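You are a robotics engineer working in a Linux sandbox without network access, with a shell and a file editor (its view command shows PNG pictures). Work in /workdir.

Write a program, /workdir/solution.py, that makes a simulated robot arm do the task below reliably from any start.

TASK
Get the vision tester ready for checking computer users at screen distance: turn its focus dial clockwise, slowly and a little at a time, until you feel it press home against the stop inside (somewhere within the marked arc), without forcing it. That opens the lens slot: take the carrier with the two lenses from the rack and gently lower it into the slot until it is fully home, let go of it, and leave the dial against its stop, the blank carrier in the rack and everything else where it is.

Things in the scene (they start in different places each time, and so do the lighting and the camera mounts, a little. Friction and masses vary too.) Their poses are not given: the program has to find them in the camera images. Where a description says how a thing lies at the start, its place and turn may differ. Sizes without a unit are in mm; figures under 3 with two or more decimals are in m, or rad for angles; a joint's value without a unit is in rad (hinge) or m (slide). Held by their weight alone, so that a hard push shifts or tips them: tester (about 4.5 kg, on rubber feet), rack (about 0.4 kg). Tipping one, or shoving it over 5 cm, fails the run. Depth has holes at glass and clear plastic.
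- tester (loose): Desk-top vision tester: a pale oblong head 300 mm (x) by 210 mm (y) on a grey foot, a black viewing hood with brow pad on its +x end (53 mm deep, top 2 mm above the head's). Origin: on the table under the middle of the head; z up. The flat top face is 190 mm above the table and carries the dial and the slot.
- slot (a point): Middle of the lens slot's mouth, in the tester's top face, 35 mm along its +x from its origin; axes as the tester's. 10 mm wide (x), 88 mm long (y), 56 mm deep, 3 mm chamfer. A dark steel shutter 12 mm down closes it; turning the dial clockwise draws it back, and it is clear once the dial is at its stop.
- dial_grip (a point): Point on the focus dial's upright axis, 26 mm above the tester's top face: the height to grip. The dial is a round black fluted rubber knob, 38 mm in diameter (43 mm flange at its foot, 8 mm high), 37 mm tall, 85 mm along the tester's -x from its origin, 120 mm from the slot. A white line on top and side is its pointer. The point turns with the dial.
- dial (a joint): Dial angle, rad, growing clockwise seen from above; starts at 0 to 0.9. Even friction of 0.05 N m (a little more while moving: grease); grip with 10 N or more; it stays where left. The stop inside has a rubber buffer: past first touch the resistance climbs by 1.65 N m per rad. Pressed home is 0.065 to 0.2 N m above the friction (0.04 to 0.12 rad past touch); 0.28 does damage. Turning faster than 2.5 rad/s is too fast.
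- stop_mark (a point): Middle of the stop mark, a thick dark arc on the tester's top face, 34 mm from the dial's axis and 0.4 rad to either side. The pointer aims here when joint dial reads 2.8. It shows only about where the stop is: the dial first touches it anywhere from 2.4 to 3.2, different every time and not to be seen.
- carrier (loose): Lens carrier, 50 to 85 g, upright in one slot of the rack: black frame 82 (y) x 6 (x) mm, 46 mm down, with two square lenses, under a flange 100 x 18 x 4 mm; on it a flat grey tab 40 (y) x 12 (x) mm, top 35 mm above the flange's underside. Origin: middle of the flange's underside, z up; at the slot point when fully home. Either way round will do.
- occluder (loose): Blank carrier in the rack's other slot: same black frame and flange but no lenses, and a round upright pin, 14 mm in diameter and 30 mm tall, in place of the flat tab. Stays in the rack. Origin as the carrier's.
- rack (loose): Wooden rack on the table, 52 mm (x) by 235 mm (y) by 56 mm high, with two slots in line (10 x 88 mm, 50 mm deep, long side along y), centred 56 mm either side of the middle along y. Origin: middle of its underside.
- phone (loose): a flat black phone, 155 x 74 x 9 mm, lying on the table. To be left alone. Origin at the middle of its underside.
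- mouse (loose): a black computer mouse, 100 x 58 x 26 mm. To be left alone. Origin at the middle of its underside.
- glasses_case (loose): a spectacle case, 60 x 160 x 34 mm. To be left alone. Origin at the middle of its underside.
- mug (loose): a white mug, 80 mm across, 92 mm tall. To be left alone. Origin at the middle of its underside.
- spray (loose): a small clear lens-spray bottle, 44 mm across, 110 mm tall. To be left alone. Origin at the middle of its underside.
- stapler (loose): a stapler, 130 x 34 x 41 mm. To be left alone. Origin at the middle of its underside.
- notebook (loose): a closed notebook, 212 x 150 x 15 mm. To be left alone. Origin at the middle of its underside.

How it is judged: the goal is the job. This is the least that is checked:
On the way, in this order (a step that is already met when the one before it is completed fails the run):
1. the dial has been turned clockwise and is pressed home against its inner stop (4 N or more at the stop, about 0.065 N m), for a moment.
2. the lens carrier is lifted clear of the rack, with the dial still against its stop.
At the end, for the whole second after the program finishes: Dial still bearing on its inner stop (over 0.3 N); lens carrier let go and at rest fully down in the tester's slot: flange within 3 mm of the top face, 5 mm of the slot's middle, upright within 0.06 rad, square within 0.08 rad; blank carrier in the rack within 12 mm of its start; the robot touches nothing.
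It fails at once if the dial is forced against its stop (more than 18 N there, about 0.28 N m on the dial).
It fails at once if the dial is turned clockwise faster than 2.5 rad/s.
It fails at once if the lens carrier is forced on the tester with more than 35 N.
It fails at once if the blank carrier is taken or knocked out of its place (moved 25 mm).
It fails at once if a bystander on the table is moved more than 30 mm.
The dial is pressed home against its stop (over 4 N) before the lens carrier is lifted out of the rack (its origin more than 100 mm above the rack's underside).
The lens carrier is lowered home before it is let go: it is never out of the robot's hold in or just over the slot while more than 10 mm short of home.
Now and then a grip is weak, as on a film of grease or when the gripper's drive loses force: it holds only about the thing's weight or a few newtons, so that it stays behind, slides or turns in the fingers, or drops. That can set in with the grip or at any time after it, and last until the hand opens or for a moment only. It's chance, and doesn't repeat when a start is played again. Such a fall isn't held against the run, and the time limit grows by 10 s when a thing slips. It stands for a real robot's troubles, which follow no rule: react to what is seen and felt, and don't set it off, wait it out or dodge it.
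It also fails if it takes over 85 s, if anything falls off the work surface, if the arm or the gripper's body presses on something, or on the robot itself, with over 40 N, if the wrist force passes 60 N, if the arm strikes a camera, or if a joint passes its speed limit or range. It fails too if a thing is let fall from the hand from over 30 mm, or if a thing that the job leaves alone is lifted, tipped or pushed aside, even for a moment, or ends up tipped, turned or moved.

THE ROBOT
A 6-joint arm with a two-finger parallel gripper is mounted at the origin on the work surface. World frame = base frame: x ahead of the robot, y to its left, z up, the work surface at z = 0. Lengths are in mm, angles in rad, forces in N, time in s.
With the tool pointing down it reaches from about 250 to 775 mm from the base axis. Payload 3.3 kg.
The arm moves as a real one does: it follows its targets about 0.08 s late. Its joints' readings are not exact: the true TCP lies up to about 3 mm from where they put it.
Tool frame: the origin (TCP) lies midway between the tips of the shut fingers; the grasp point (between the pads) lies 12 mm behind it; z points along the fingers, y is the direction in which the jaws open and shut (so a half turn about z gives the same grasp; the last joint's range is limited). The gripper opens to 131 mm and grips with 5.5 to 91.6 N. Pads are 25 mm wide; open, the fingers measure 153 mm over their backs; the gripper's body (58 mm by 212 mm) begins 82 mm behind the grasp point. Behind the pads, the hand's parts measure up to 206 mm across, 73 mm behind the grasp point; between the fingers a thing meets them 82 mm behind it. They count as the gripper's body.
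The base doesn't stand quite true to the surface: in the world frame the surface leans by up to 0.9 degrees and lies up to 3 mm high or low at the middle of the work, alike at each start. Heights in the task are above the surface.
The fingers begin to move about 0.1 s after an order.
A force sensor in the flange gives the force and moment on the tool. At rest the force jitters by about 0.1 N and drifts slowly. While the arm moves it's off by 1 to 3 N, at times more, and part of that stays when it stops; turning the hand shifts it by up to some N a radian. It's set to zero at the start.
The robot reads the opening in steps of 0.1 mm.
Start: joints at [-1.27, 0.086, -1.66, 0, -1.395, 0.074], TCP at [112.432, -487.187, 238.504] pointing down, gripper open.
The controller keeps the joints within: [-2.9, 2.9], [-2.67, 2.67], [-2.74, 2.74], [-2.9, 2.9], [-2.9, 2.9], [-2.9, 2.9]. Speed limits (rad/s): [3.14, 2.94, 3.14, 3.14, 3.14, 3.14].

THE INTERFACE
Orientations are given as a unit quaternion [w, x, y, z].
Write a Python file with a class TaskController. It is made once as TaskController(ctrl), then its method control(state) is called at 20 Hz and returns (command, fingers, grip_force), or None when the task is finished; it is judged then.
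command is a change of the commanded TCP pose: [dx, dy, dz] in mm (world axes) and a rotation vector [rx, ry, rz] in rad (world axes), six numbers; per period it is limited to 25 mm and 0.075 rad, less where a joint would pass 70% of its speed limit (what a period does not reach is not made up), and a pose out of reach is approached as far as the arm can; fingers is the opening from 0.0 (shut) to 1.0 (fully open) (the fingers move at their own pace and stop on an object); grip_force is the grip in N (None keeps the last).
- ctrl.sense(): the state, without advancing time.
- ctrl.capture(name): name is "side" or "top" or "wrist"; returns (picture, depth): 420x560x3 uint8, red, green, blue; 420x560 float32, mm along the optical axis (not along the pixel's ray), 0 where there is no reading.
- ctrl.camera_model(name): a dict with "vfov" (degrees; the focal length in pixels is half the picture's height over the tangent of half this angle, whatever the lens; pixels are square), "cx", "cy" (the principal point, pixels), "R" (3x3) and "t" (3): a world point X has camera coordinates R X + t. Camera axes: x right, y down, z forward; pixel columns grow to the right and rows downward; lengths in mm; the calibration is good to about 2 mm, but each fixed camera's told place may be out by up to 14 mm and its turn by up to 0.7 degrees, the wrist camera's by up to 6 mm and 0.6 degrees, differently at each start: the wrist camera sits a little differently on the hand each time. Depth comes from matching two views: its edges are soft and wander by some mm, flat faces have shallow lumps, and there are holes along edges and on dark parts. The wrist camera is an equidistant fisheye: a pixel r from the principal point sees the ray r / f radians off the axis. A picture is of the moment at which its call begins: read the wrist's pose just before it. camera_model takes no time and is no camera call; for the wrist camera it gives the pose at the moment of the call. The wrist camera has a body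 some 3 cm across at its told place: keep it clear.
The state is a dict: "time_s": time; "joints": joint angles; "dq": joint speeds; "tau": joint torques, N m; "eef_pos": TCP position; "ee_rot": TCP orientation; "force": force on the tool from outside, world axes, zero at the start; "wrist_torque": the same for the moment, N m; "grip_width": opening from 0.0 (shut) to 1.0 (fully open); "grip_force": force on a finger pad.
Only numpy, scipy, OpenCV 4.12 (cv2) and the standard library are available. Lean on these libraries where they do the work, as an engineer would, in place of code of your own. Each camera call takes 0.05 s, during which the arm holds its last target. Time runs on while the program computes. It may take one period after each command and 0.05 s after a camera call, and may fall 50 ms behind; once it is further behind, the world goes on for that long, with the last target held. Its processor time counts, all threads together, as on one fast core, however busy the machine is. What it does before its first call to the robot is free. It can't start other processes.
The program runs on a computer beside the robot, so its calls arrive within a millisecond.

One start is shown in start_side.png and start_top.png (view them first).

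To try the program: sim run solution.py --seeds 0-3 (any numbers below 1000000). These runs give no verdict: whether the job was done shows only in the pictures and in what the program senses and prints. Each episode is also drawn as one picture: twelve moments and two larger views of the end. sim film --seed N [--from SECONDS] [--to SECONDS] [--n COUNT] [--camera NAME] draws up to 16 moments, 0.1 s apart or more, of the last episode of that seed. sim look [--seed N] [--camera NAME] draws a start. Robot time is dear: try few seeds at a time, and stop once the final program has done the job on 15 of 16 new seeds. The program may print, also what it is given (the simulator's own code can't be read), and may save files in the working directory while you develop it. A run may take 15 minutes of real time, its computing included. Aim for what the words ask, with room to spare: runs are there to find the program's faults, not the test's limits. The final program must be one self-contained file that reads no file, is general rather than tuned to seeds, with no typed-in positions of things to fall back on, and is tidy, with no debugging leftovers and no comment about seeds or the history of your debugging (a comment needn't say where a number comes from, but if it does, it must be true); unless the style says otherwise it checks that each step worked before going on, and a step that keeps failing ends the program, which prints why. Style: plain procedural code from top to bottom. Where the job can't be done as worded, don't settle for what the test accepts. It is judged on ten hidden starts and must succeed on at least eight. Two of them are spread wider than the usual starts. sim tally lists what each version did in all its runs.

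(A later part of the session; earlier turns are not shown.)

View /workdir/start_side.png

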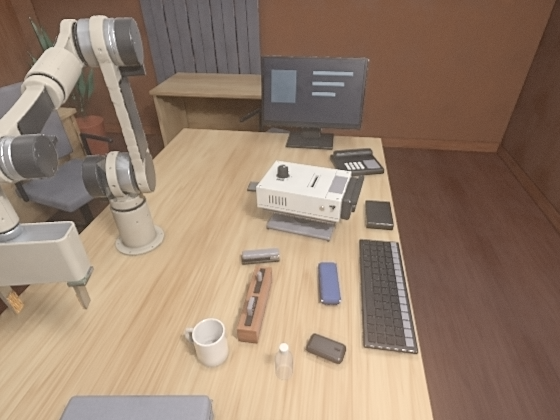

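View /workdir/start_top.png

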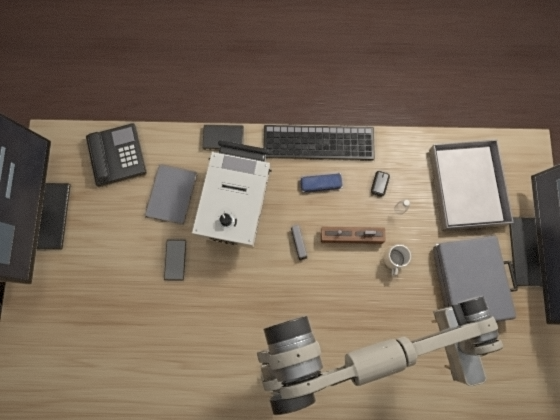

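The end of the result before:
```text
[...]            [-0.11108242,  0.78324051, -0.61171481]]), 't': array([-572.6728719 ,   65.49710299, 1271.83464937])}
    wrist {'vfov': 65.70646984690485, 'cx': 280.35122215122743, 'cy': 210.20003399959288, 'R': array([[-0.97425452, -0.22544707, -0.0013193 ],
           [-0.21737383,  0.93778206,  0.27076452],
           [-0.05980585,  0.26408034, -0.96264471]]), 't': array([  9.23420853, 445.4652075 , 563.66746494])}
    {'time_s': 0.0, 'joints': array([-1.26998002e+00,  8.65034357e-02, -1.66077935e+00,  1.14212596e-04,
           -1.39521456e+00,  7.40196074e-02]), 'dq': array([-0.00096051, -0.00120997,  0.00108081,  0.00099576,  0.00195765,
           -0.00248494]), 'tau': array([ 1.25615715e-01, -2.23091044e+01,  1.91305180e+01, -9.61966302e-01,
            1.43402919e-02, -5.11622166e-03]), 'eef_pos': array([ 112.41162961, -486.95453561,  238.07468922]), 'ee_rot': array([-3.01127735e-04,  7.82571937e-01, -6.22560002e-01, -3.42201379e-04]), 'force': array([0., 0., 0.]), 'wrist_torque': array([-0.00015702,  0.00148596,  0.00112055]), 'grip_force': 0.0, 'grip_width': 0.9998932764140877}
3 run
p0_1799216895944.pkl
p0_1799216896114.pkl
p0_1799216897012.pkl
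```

```bash
cd /workdir; cat > v0.py <<'E'
import pickle,glob,numpy as np,cv2
from scipy.spatial.transform import Rotation as Ro
np.set_printoptions(precision=3,suppress=True)
rows=[]
for f in sorted(glob.glob('d/p0*'))[:2]:
    o=pickle.load(open(f,'rb'))
    st=o['st'];Rt=Ro.from_quat(st['ee_rot'],scalar_first=True).as_matrix()
    m=o['wrist'][0]; C=-m['R'].T@m['t']
    print(Rt, Rt.T@(C-st['eef_pos']), Rt.T@m['R'].T)
    m,im,d=o['top']
    f_=210/np.tan(np.radians(m['vfov']/2))
    v,u=np.mgrid[:420,:560]
    P=(np.dstack([(u-m['cx'])/f_*d,(v-m['cy'])/f_*d,d])-m['t'])@m['R']
    h=cv2.applyColorMap(np.clip((P[...,2]+20),0,255).astype(np.uint8),cv2.COLORMAP_TURBO);h[d==0]=0
    wd=o['wrist'][2]
    w=cv2.applyColorMap(np.clip(wd/2,0,255).astype(np.uint8),cv2.COLORMAP_TURBO);w[wd==0]=0
    rows.append(np.hstack([h,o['wrist'][1][...,::-1],w]))
cv2.imwrite('m.png',np.vstack(rows))
E
python3 v0.py
```

View /workdir/m.png

```text
[[ 0.225 -0.974 -0.   ]
 [-0.974 -0.225  0.001]
 [-0.001 -0.    -1.   ]] [  81.506   -9.019 -184.014] [[ 0.001 -0.963 -0.27 ]
 [ 1.     0.001 -0.001]
 [ 0.001 -0.27   0.963]]
[[ 0.225 -0.974 -0.   ]
 [-0.974 -0.225  0.001]
 [-0.001 -0.    -1.   ]] [  81.512   -9.002 -184.007] [[ 0.001 -0.963 -0.27 ]
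 [ 1.     0.001 -0.001]
 [ 0.001 -0.27   0.963]]
```

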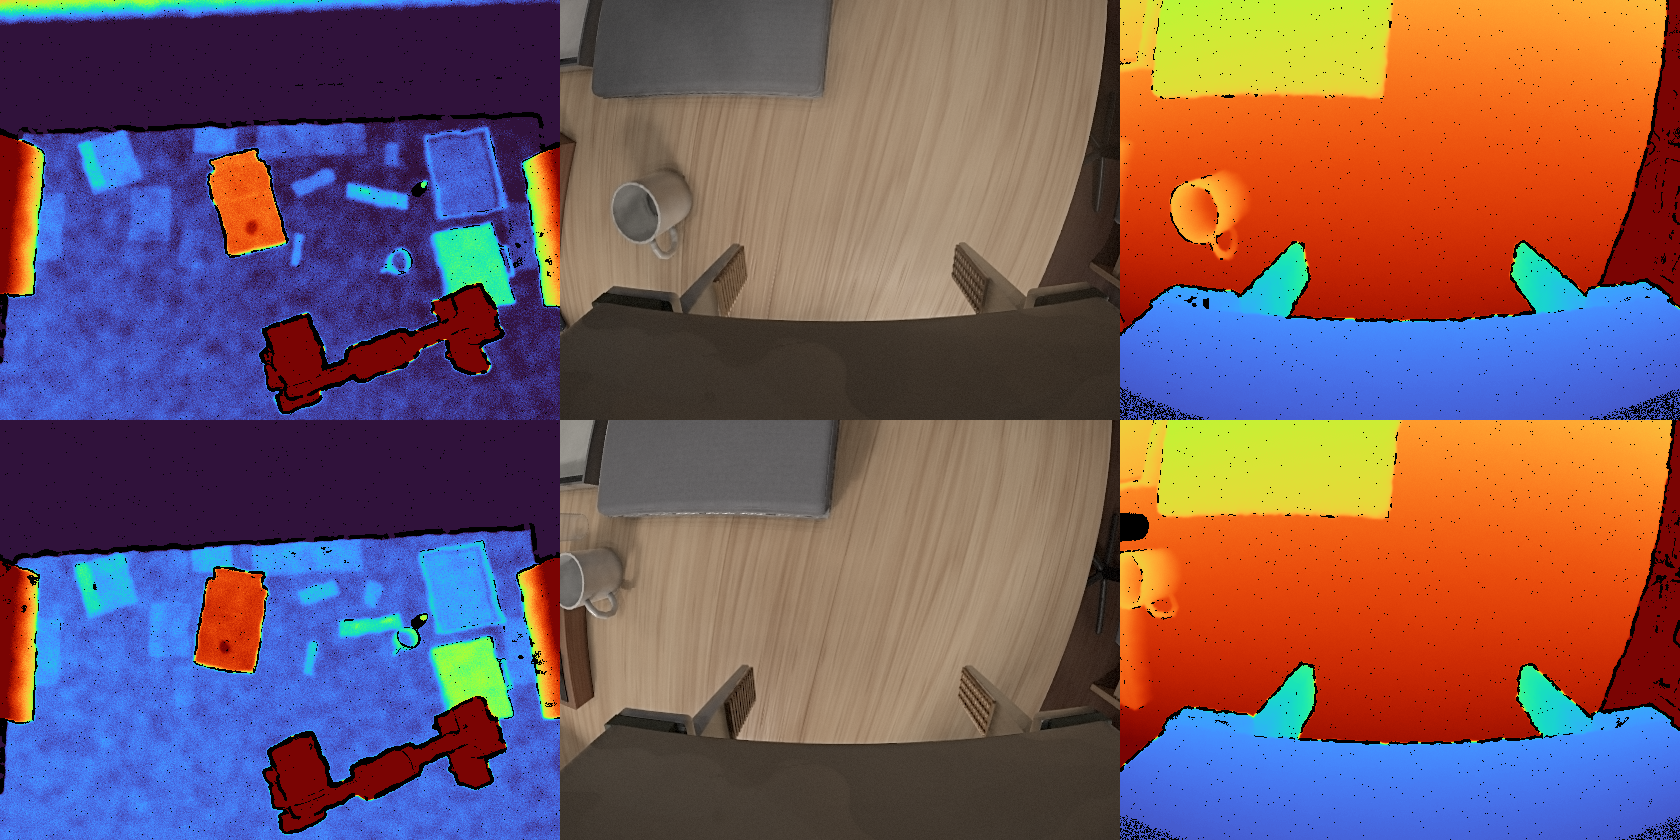

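```bash
cd /workdir; cat > base.py <<'E'
import cv2
import numpy as np
from scipy.optimize import least_squares
from scipy.spatial.transform import Rotation
DT=0.05
TOP=190.

def focal(model):
    return 210.0 / np.tan(np.radians(model["vfov"]) / 2)

def top_cloud(ctrl):
    model = ctrl.camera_model("top")
    picture, depth = ctrl.capture("top")
    v, u = np.mgrid[:depth.shape[0], :depth.shape[1]]
    f = focal(model)
    cloud = (np.dstack([(u - model["cx"]) / f * depth, (v - model["cy"]) / f * depth, depth]) - model["t"]) @ model["R"]
    reach = np.hypot(cloud[..., 0], cloud[..., 1])
    valid = (depth > 0) & (reach > 200) & (reach < 900) & (cloud[...,0]>0)
    table = valid & (np.abs(cloud[..., 2]) < 40)
    design = np.dstack([cloud[..., :2], np.ones(depth.shape)])
    for band in (15, 8, 5, 4):
        plane = np.linalg.lstsq(design[table], cloud[..., 2][table], rcond=None)[0]
        height = cloud[..., 2] - design @ plane
        table = valid & (np.abs(height) < band)
    return picture, cloud, height, valid, table

def long_axis(points):
    centre, (a, b), angle = cv2.minAreaRect(points.astype(np.float32))
    yaw = np.radians(angle) + (np.pi / 2 if b > a else 0)
    return np.array(centre), yaw, max(a, b), min(a, b)

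def find_tester(picture, cloud, height, valid):
    mask = (valid & (np.abs(height - TOP) < 20)).astype(np.uint8)
    mask = cv2.morphologyEx(mask, cv2.MORPH_CLOSE, np.ones((3, 3)))
    mask = cv2.morphologyEx(mask, cv2.MORPH_OPEN, np.ones((5, 5)))
    n, labels, stats, _ = cv2.connectedComponentsWithStats(mask)
    face = (labels == 1 + np.argmax(stats[1:, cv2.CC_STAT_AREA])) & valid& (np.abs(height - TOP) < 20)
    grey = picture.mean(axis=2)
    pale = face & (grey > 0.7 * np.percentile(grey[face], 70))
    centre, yaw, length, width = long_axis(cloud[pale][:, :2])
    axis = np.array([np.cos(yaw), np.sin(yaw)])
    if (cloud[face & ~pale][:, :2].mean(axis=0) - centre) @ axis < 0:
        yaw += np.pi
    print('tester',centre,yaw,length,width)
    return centre, (yaw+np.pi)%(2*np.pi)-np.pi

def find_rack(picture, cloud, height, valid, table):
    rgb = picture.astype(float) + 1
    red = np.log(rgb[..., 0] / rgb[..., 1]); red -= np.median(red[table])
    mask = (valid & (height > 25) & (height < 110) & (cv2.blur(red,(3,3)) > 0.08)).astype(np.uint8)
    mask = cv2.morphologyEx(mask, cv2.MORPH_CLOSE, np.ones((7, 7)))
    n, labels, stats, _ = cv2.connectedComponentsWithStats(mask)
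    for k in 1+np.argsort(-stats[1:,4])[:3]:
        print('rack',stats[k,4],long_axis(cloud[(labels==k)&valid][:,:2]))
    k=1+np.argmax(stats[1:,4])
    c,yaw,_,_=long_axis(cloud[(labels==k)&valid][:,:2])
    return c,(yaw)%np.pi-np.pi/2,red
E
cat > v1.py <<'E'
from base import *
import pickle,glob
class C:
    def __init__(s,o): s.o=o
    def camera_model(s,n): return s.o[n][0]
    def capture(s,n): return s.o[n][1:]
rows=[]
for f in sorted(glob.glob('d/p0*')):
    p,c,h,v,t=top_cloud(C(pickle.load(open(f,'rb'))))
    find_tester(p,c,h,v); r=find_rack(p,c,h,v,t)[2]
    ims=[p[...,::-1],cv2.applyColorMap(np.clip(h*2.5,0,255).astype(np.uint8),cv2.COLORMAP_TURBO),cv2.applyColorMap(np.clip(128+r*400,0,255).astype(np.uint8),cv2.COLORMAP_TURBO)]
    rows.append(np.hstack([cv2.resize(i[130:290,180:440],None,fx=2.3,fy=2.3) for i in ims]))
cv2.imwrite('m.png',np.vstack(rows))
E
python3 v1.py
```

View /workdir/m.png

```text
tester [549.4074707  155.97744751] 0.23046183809413254 305.8332824707031 204.8502655029297
rack 540 (array([ 602.0880127 , -334.17523193]), np.float64(1.3817393199584984), 229.18218994140625, 64.19593811035156)
rack 3 (array([ 391.26797485, -787.64355469]), np.float64(1.0085803838099037), 6.19480037689209, 2.0791027545928955)
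rack 2 (array([ 181.98599243, -880.5199585 ]), np.float64(3.0826752744778614), 3.426813840866089, 0.0)
tester [585.57635498 184.90611267] 6.0760502302315125 304.52691650390625 207.56838989257812
rack 658 (array([ 578.55670166, -329.67425537]), np.float64(1.6578563944101319), 232.35072326660156, 59.82343673706055)
rack 3 (array([ 314.49591064, -819.62969971]), np.float64(1.6099238681985582), 13.78447437286377, 0.37586653232574463)
tester [574.33673096 187.94119263] 6.030542666156457 302.3370361328125 213.3540496826172
rack 109 (array([ 397.46920776, -306.19839478]), np.float64(1.7679668203397891), 219.0952911376953, 8.47503662109375)
rack 6 (array([ 416.67831421, -193.52062988]), np.float64(2.8887481449560353), 14.767163276672363, 4.935377597808838)
rack 2 (array([ 399.31005859, -805.10876465]), np.float64(-1.9729120797920319), 1.626834750175476, 0.0)
```

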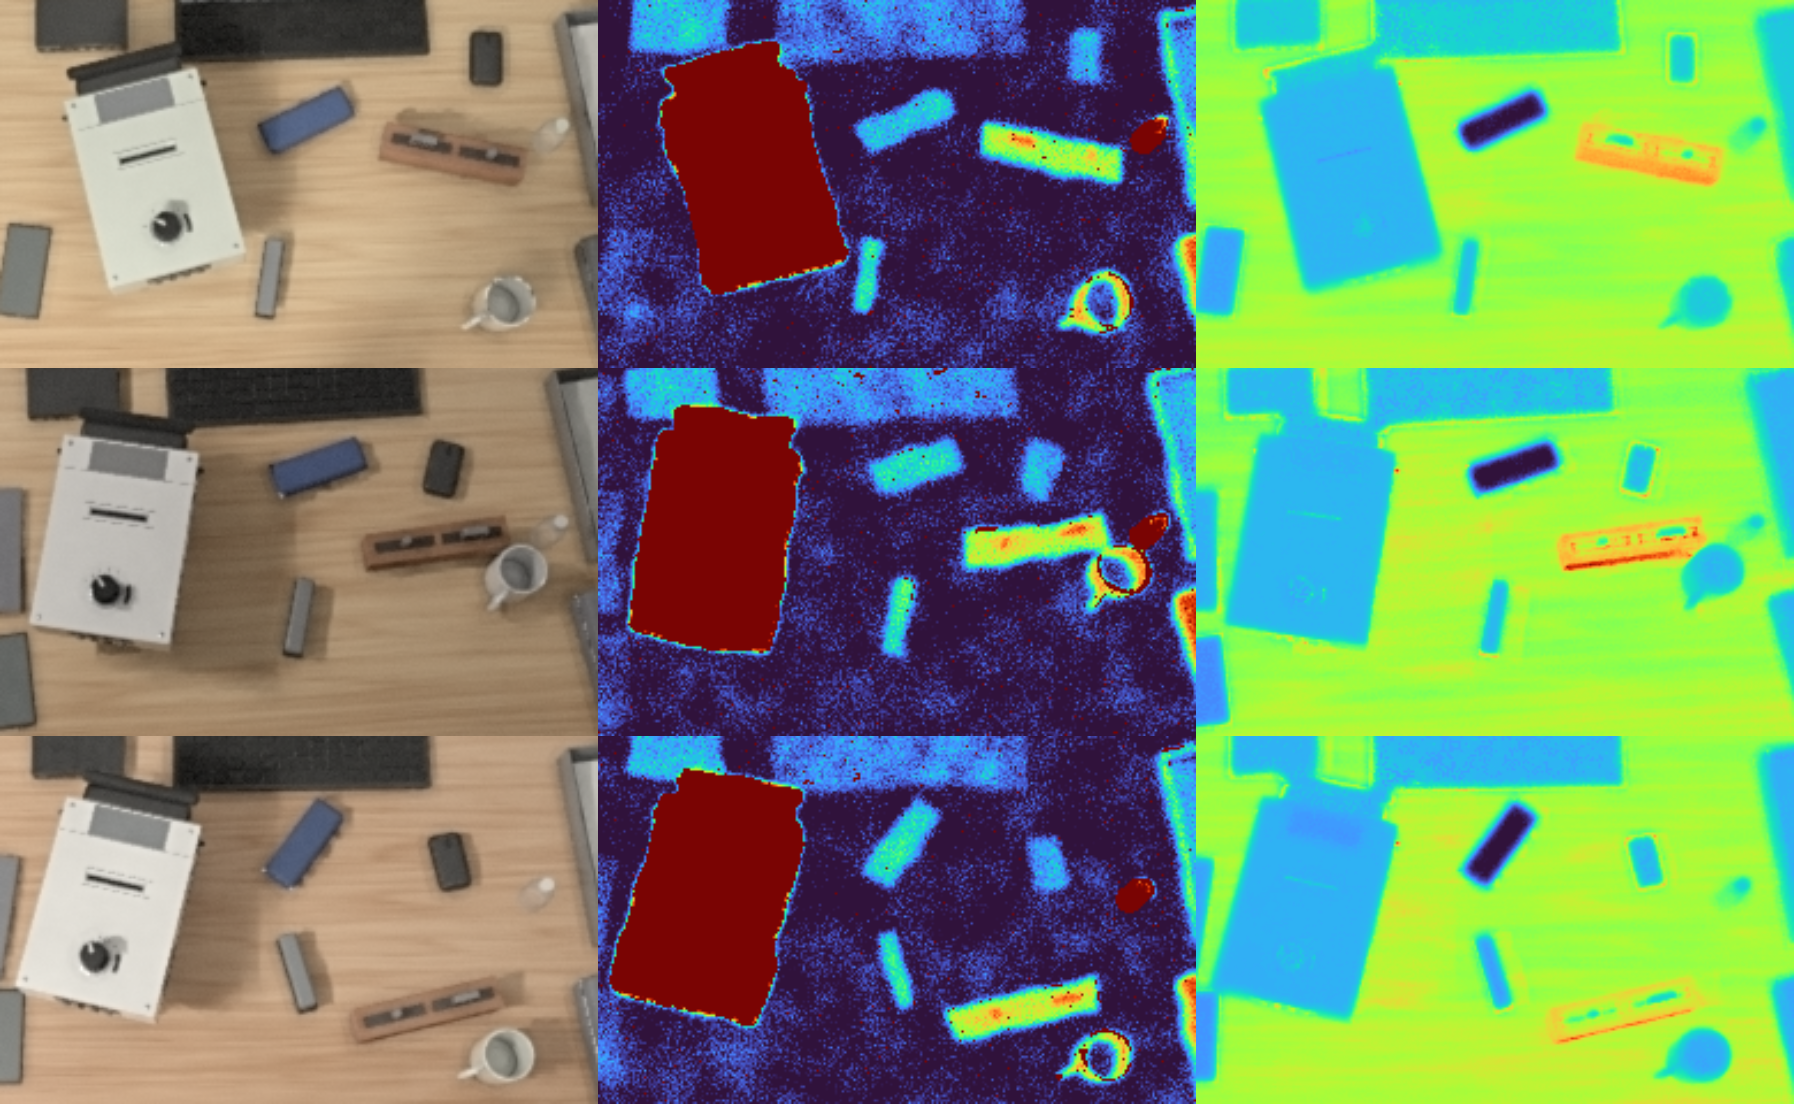

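```bash
cd /workdir; python3 - <<'E'
s=open('base.py').read()
s=s[:s.index('def find_rack')]
s+='''
def find_rack(cloud, height, valid):
    cell, half = 5.0, 900.0
    size = int(2 * half / cell)
    at_height = valid & (height > 44) & (height < 90)
    cells = ((cloud[at_height][:, :2] + half) / cell).astype(int)
    grid = np.zeros((size, size), np.float32)
    grid[cells[:, 0], cells[:, 1]] = 1
    x, y = np.mgrid[-28:29, -28:29] * cell
    best = (-1, None, None)
    for yaw in np.arange(-np.pi / 2, np.pi / 2, 0.06):
        across = np.abs(x * np.cos(yaw) + y * np.sin(yaw))
        along = np.abs(y * np.cos(yaw) - x * np.sin(yaw))
        inside = (across < 24) & (along < 115)
        around = (across < 55) & (along < 140) & ((across > 32) | (along > 122))
        score = cv2.filter2D(grid, -1, inside / inside.sum() - around / around.sum())
        i, j = np.unravel_index(score.argmax(), score.shape)
        if score[i, j] > best[0]:
            best = (score[i, j], (np.array([i, j]) + 0.5) * cell - half, yaw)
    print('rack',best)
    return best[1:]

def wrap(a): return (a+np.pi)%(2*np.pi)-np.pi
def down(yaw):
    return Rotation.from_euler('z',yaw)*Rotation.from_euler('x',np.pi)
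def rot(st): return Rotation.from_quat(st['ee_rot'],scalar_first=True)

class Arm: pass
def tick(a,p=None,r=None):
    p=a.p if p is None else np.array(p,float); r=a.r if r is None else r
    cmd=np.r_[p-a.p,(r*a.r.inv()).as_rotvec()]
    a.p,a.r=p,r
    a.s=yield (cmd,a.open,a.force)
    a.log.append((a.s,a.p.copy(),a.r.as_quat(),a.tag))
def wait(a,t):
    for _ in range(int(round(t/DT))): yield from tick(a)
def move(a,p,yaw,v=300,w=1.1):
    p0,y0=a.p.copy(),a.yaw; p=np.array(p,float)
    T=max(1.5*np.linalg.norm(p-p0)/v,1.5*abs(yaw-y0)/(w*1.3),0.3); n=int(np.ceil(T/DT))
    for k in range(1,n+1):
        s=k/n; s=s*s*(3-2*s); a.yaw=y0+s*(yaw-y0)
        yield from tick(a,p0+s*(p-p0),down(a.yaw))
def make(ctrl):
    a=Arm();a.c=ctrl;a.s=ctrl.sense();a.p=np.array(a.s['eef_pos']);a.r=rot(a.s);a.open=1.;a.force=20;a.log=[];a.tag='';a.shots=[]
    x=a.r.as_matrix()[:,0];a.yaw=np.arctan2(x[1],x[0]);return a
def shot(a,tag):
    st=a.c.sense();m=a.c.camera_model('wrist');im,d=a.c.capture('wrist');a.shots.append((tag,st,m,im,d))
    print(tag,round(st['time_s'],2),np.round(st['eef_pos']-a.p,2),np.round((rot(st)*a.r.inv()).as_rotvec(),4),np.round(st['joints'],2),np.round(st['force'],2),np.round(st['wrist_torque'],3))
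'''
open('base.py','w').write(s)
E
cat > job1.py <<'E'
import pickle,time
def job(ctrl):
    a=make(ctrl)
    p,c,h,v,t=top_cloud(ctrl)
    tc,ty=find_tester(p,c,h,v); rc,ry=find_rack(c,h,v)
    ex=np.array([np.cos(ty),np.sin(ty)])
    dial=tc-85*ex; slot=tc+35*ex
    yield from move(a,[a.p[0]+30,a.p[1]+20,290],a.yaw)
    yield from move(a,[*rc,200],ry-np.pi/2); yield from wait(a,.4); shot(a,'rack')
    yield from move(a,[*rc,140],ry-np.pi/2); yield from wait(a,.4); shot(a,'rack')
    yield from move(a,[*rc,140],ry); yield from wait(a,.4); shot(a,'rack')
    yield from move(a,[*rc,290],ry)
    for yaw,z,xy in((ty-np.pi/2,260,slot),(ty-np.pi/2,260,dial),(ty,260,dial),(ty,330,dial),(ty+np.pi/2,260,dial)):
        yield from move(a,[*xy,z],yaw); yield from wait(a,.4); shot(a,'tester')
    pickle.dump((a.shots,a.log,(tc,ty,rc,ry)),open('/workdir/d/p1_%d.pkl'%(tc[0]),'wb'))
class TaskController:
    def __init__(s,ctrl): s.g=job(ctrl); s.first=True
    def control(s,st):
        try:
            if s.first: s.first=False; return next(s.g)
            return s.g.send(st)
        except StopIteration: return None
E
cat base.py job1.py > probe1.py; sim run probe1.py --seeds 0-1; ls d
```

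```text
seed 0: ran (17.46 s, 0.86 s of it while the program computed)
  peaks (forces smoothed over 0.04 s; joint_speed as a share of its limit): {'wrist_N': 3.42, 'joint_speed': 0.54}
  printed:
    tester [574.33673096 187.94119263] 6.030542666156457 302.3370361328125 213.3540496826172
    rack (np.float32(0.89342403), array([ 422.5, -302.5]), np.float64(0.169203673205105))
    rack 3.36 [-0.03  0.14  0.59] [-0.0007 -0.0002  0.0003] [-0.55  0.16 -1.67 -0.   -1.32  0.85] [-0.08 -0.17 -0.25] [ 0.006  0.02  -0.008]
    rack 4.11 [ 0.12 -0.14 -0.54] [-0.0002  0.0017  0.0006] [-0.55  0.21 -1.74 -0.   -1.19  0.85] [0.22 0.08 0.12] [ 0.006 -0.002 -0.007]
    rack 6.21 [ 0.57 -0.28  0.71] [-0.0013 -0.0009  0.0016] [-0.55  0.2  -1.74 -0.   -1.19 -0.72] [-5.52 -3.47 -0.22] [-0.113  0.181  0.043]
    tester 10.01 [-0.15 -0.38  0.75] [ 0.0005  0.0001 -0.0008] [ 0.34  0.42 -1.2   0.   -1.51  2.17] [ 1.67 -1.33  0.01] [-0.043 -0.056 -0.013]
    tester 11.11 [0.07 0.68 1.18] [-0.0003 -0.0003  0.0013] [ 0.47  0.17 -1.52 -0.   -1.45  2.29] [ 1.72 -0.91 -0.34] [-0.022 -0.066  0.003]
    tester 13.21 [-0.01 -0.08 -0.14] [-0.001   0.0001  0.0003] [ 0.47  0.17 -1.53 -0.   -1.45  0.72] [-4.45 -1.82  0.09] [-0.062  0.163  0.021]
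    tester 14.01 [ 0.48 -0.08 -0.05] [-0.0003 -0.0012 -0.    ] [ 0.47  0.16 -1.39 -0.   -1.6   0.72] [-4.95 -1.3   0.03] [-0.039  0.17   0.03 ]
    tester 16.11 [-0.15 -0.87  0.71] [-0.0007 -0.0004  0.0002] [ 0.47  0.16 -1.53 -0.   -1.45 -0.85] [-4.07 -8.18 -0.02] [-0.291  0.141  0.092]
seed 1: ran (18.06 s, 0.81 s of it while the program computed)
  peaks (forces smoothed over 0.04 s; joint_speed as a share of its limit): {'wrist_N': 3.43, 'joint_speed': 0.45}
  printed:
    tester [549.4074707  155.97744751] 0.23046183809413254 305.8332824707031 204.8502655029297
    rack (np.float32(0.83295715), array([ 602.5, -332.5]), np.float64(-0.2507963267948954))
    rack 4.06 [-0.22  0.04  0.07] [-0.0004  0.0008  0.    ] [-0.45  0.59 -1.1  -0.   -1.45  1.37] [-1.43  0.02 -0.22] [ 0.016  0.005 -0.03 ]
    rack 4.81 [-0.49 -0.04 -0.54] [-0.0001  0.0027  0.0002] [-0.45  0.62 -1.18 -0.   -1.34  1.37] [-1.41 -0.24  0.21] [ 0.001  0.01  -0.018]
    rack 6.91 [ 0.43 -0.5   0.9 ] [-0.0019 -0.001   0.0008] [-0.45  0.62 -1.18 -0.   -1.34 -0.2 ] [1.22 3.36 0.02] [0.029 0.004 0.065]
    tester 10.61 [-0.43 -0.23  0.42] [-0.0002  0.0007 -0.0003] [ 0.33  0.35 -1.3   0.   -1.49  1.68] [ 0.27  0.24 -0.04] [-0.006  0.019  0.007]
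    tester 11.71 [0.67 0.23 0.97] [ 0.0004 -0.0014 -0.0002] [ 0.36  0.04 -1.66 -0.   -1.44  1.7 ] [ 0.48  0.02 -0.14] [-0.     0.004  0.001]
    tester 13.81 [ 0.12 -0.22 -0.02] [-0.0007 -0.0001  0.0003] [ 0.36  0.04 -1.66 -0.   -1.44  0.13] [ 1.04  4.76 -0.17] [0.02  0.009 0.067]
    tester 14.61 [ 0.49 -0.09 -0.17] [-0.0004 -0.001   0.0004] [ 0.36  0.03 -1.52 -0.   -1.59  0.13] [ 0.6   4.84 -0.21] [0.023 0.01  0.081]
    tester 16.71 [-0.53  0.03  0.64] [0.0004 0.0007 0.0012] [ 0.36  0.04 -1.66  0.   -1.44 -1.44] [-3.94  5.3   0.18] [0.029 0.021 0.068]
seed 0 drawn, picture: /workdir/pics/film_5_0.png
seed 1 drawn, picture: /workdir/pics/film_5_1.png
2 run
p0_1799216895944.pkl
p0_1799216896114.pkl
p0_1799216897012.pkl
p1_549.pkl
p1_574.pkl
```

```bash
cd /workdir; cat > plot.py <<'E'
import cv2,numpy as np
def plot(t,series,name='p.png',W=1500,H=220):
    out=[]
    for title,Y in series:
        Y=np.array(Y,float).reshape(len(t),-1); im=np.full((H,W,3),255,np.uint8)
        lo,hi=np.nanmin(Y),np.nanmax(Y)+1e-9
        X=((np.array(t)-t[0])/(t[-1]-t[0])*(W-70)+60)
        for g in np.linspace(lo,hi,5):
            y=int(H-10-(g-lo)/(hi-lo)*(H-25)); cv2.line(im,(60,y),(W,y),(220,220,220)); cv2.putText(im,'%.3g'%g,(0,y),0,.4,(0,0,0))
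        for s in range(int(t[0])+1,int(t[-1])+1):
            x=int((s-t[0])/(t[-1]-t[0])*(W-70)+60); cv2.line(im,(x,0),(x,H),(235,235,235)); cv2.putText(im,str(s),(x,H-1),0,.35,(0,0,0))
        for k in range(Y.shape[1]):
            cv2.polylines(im,[np.c_[X,H-10-(Y[:,k]-lo)/(hi-lo)*(H-25)].astype(np.int32)],False,[(0,0,255),(0,160,0),(255,0,0),(0,0,0)][k%4])
        cv2.putText(im,title,(70,12),0,.5,(0,0,0)); out.append(im)
    cv2.imwrite(name,np.vstack(out))
E
cat > v2.py <<'E'
import pickle,glob,cv2,numpy as np
from plot import *
sh,log,_=pickle.load(open('d/p1_574.pkl','rb'))
sh2,_,_=pickle.load(open('d/p1_549.pkl','rb'))
ims=[s[3][...,::-1] for s in sh]+[sh2[1][3][...,::-1]]
cv2.imwrite('m.png',np.vstack([np.hstack(ims[i:i+3]) for i in (0,3,6)]))
t=[l[0]['time_s'] for l in log]
plot(t,[('F',[l[0]['force'] for l in log]),('M',[l[0]['wrist_torque'] for l in log]),('Mz',[l[0]['wrist_torque'][2] for l in log]),('tau6',[l[0]['tau'][5] for l in log]),('j6',[l[0]['joints'][5] for l in log])])
E
python3 v2.py
```

View /workdir/m.png

View /workdir/p.png

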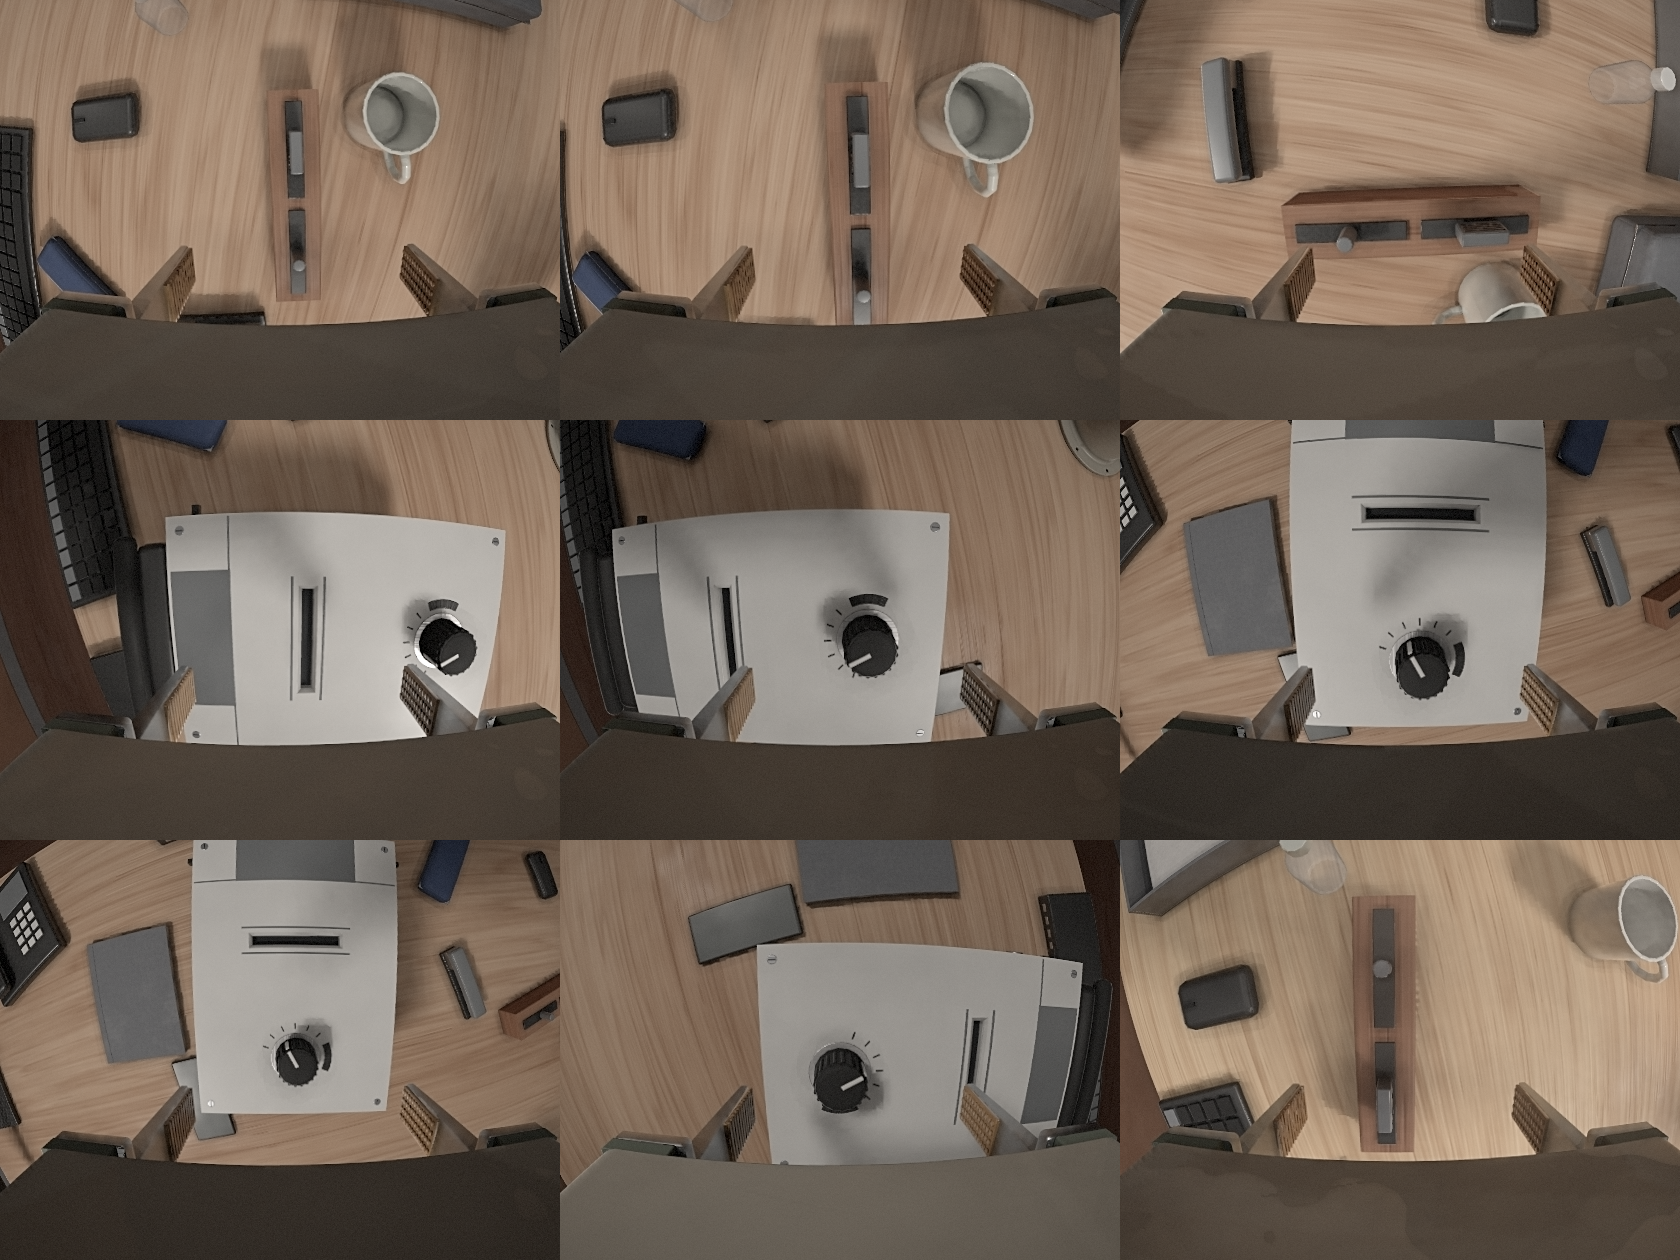

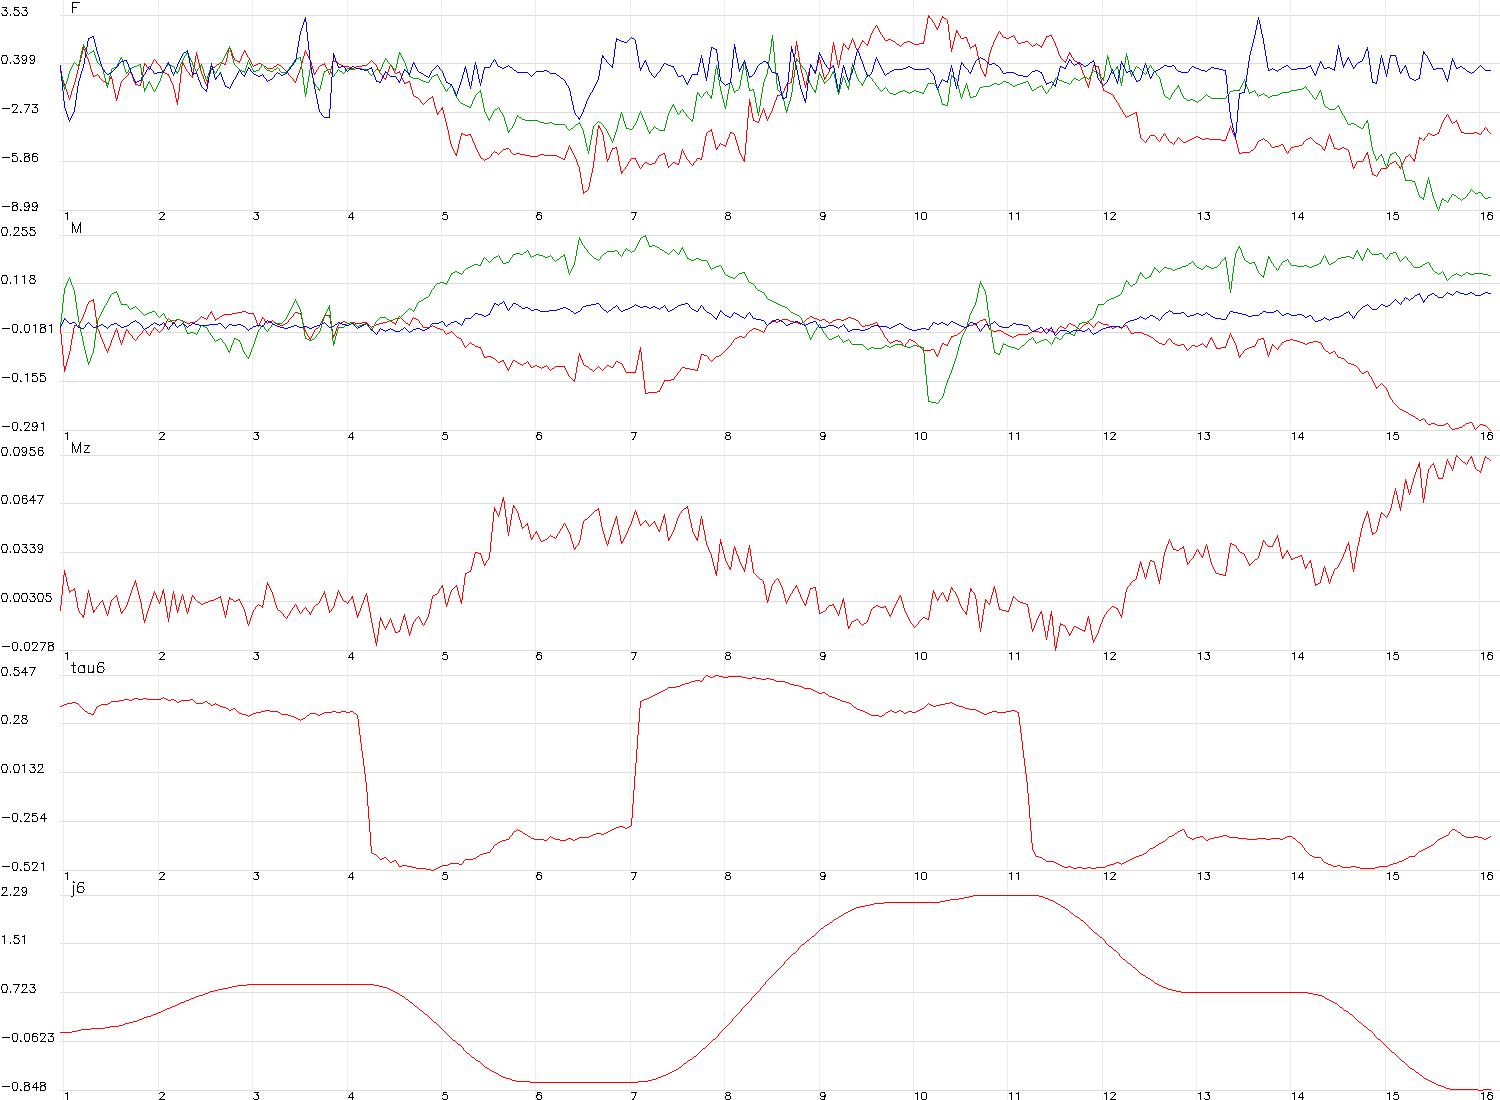

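```bash
cd /workdir; cat > v3.py <<'E'
from base import *
import pickle
np.set_printoptions(precision=4,suppress=True)
def rays(m):
    v,u=np.mgrid[:420,:560]; f=focal(m); x=(u-m['cx'])/f;y=(v-m['cy'])/f; th=np.hypot(x,y); k=np.tan(th)/th
    return np.dstack([x*k,y*k,np.ones_like(x)])
def proj(m,P):
    c=P@m['R'].T+m['t']; r=np.hypot(c[...,0],c[...,1])+1e-9; k=focal(m)*np.arctan2(r,c[...,2])/r
    return np.stack([c[...,0]*k+m['cx'],c[...,1]*k+m['cy']],-1).astype(np.float32)
def ortho(m,im,c,yaw,z,hx,hy,res=.5):
    x,y=np.mgrid[-hx:hx:res,-hy:hy:res]
    P=np.dstack([c[0]+x*np.cos(yaw)-y*np.sin(yaw),c[1]+x*np.sin(yaw)+y*np.cos(yaw),z+0*x])
    return cv2.remap(im,proj(m,P),None,cv2.INTER_CUBIC)
if __name__=='__main__':
  rows=[];rr=[]
  for f in ('574','549'):
    sh,log,(tc,ty,rc,ry)=pickle.load(open(f'd/p1_{f}.pkl','rb'))
    row=[]
    for tag,st,m,im,d in sh:
        P=(rays(m)*d[...,None]-m['t'])@m['R']
        if tag=='tester':
            ok=(d>0)&(abs(P[...,2]-190)<15)&(np.hypot(*(P[...,:2]-tc).transpose(2,0,1))<130)
            A=np.dstack([P[...,:2]-tc,np.ones(d.shape)])
            for b in (3,2,2):
                pl=np.linalg.lstsq(A[ok],P[...,2][ok],rcond=None)[0]; e=P[...,2]-A@pl; ok&=abs(e)<b
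            print(pl,e[ok].std())
            row.append(ortho(m,im,tc-25*np.array([np.cos(ty),np.sin(ty)]),ty,pl[2],125,85)[...,::-1])
        else:
            ok=(d>0)&(abs(P[...,2])<15)
            A=np.dstack([P[...,:2]-rc,np.ones(d.shape)])
            for b in (3,2,2):
                pl=np.linalg.lstsq(A[ok],P[...,2][ok],rcond=None)[0]; e=P[...,2]-A@pl; ok&=abs(e)<b
            print('table',pl,e[ok].std())
            h=cv2.applyColorMap(np.clip((e-40)*4,0,255).astype(np.uint8),cv2.COLORMAP_TURBO);h[d==0]=0
            rr.append(np.hstack([ortho(m,im,rc,ry,pl[2]+60,45,140)[...,::-1],ortho(m,im,rc,ry,pl[2]+91,45,140)[...,::-1],ortho(m,h,rc,ry,pl[2]+91,45,140)]))
    rows.append(np.hstack(row))
  cv2.imwrite('m.png',np.vstack(rows));cv2.imwrite('p.png',np.vstack(rr))
E
python3 v3.py
```

View /workdir/m.png

View /workdir/p.png

```text
table [0.0032 0.0105 1.8676] 0.7859073858327444
table [0.0031 0.0102 1.5339] 0.7450629472298531
table [-0.0105  0.0151  1.5568] 0.7469297041753347
[  0.0011   0.0051 190.9553] 0.6905786760846526
[  0.0003   0.0047 191.2864] 0.6923127065412338
[ -0.0104   0.0147 190.1902] 0.712962146742151
[ -0.0102   0.0145 190.7079] 0.7545835679226787
[ -0.0202   0.0039 189.685 ] 0.685599625154389
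table [-0.002   0.0085 -2.2067] 0.7882540542884731
table [-0.002   0.0083 -2.1913] 0.7444014070789756
table [-0.0081  0.0104 -2.2191] 0.7142555037907912
[ -0.0069   0.0091 188.6426] 0.6945600760611983
[ -0.0072   0.009  188.4331] 0.6952767471315474
[ -0.0145   0.0074 187.7283] 0.7157063120754046
[ -0.0144   0.0077 187.7669] 0.7597119649281565
[ -0.0129   0.0001 187.7745] 0.6905323601033116
```

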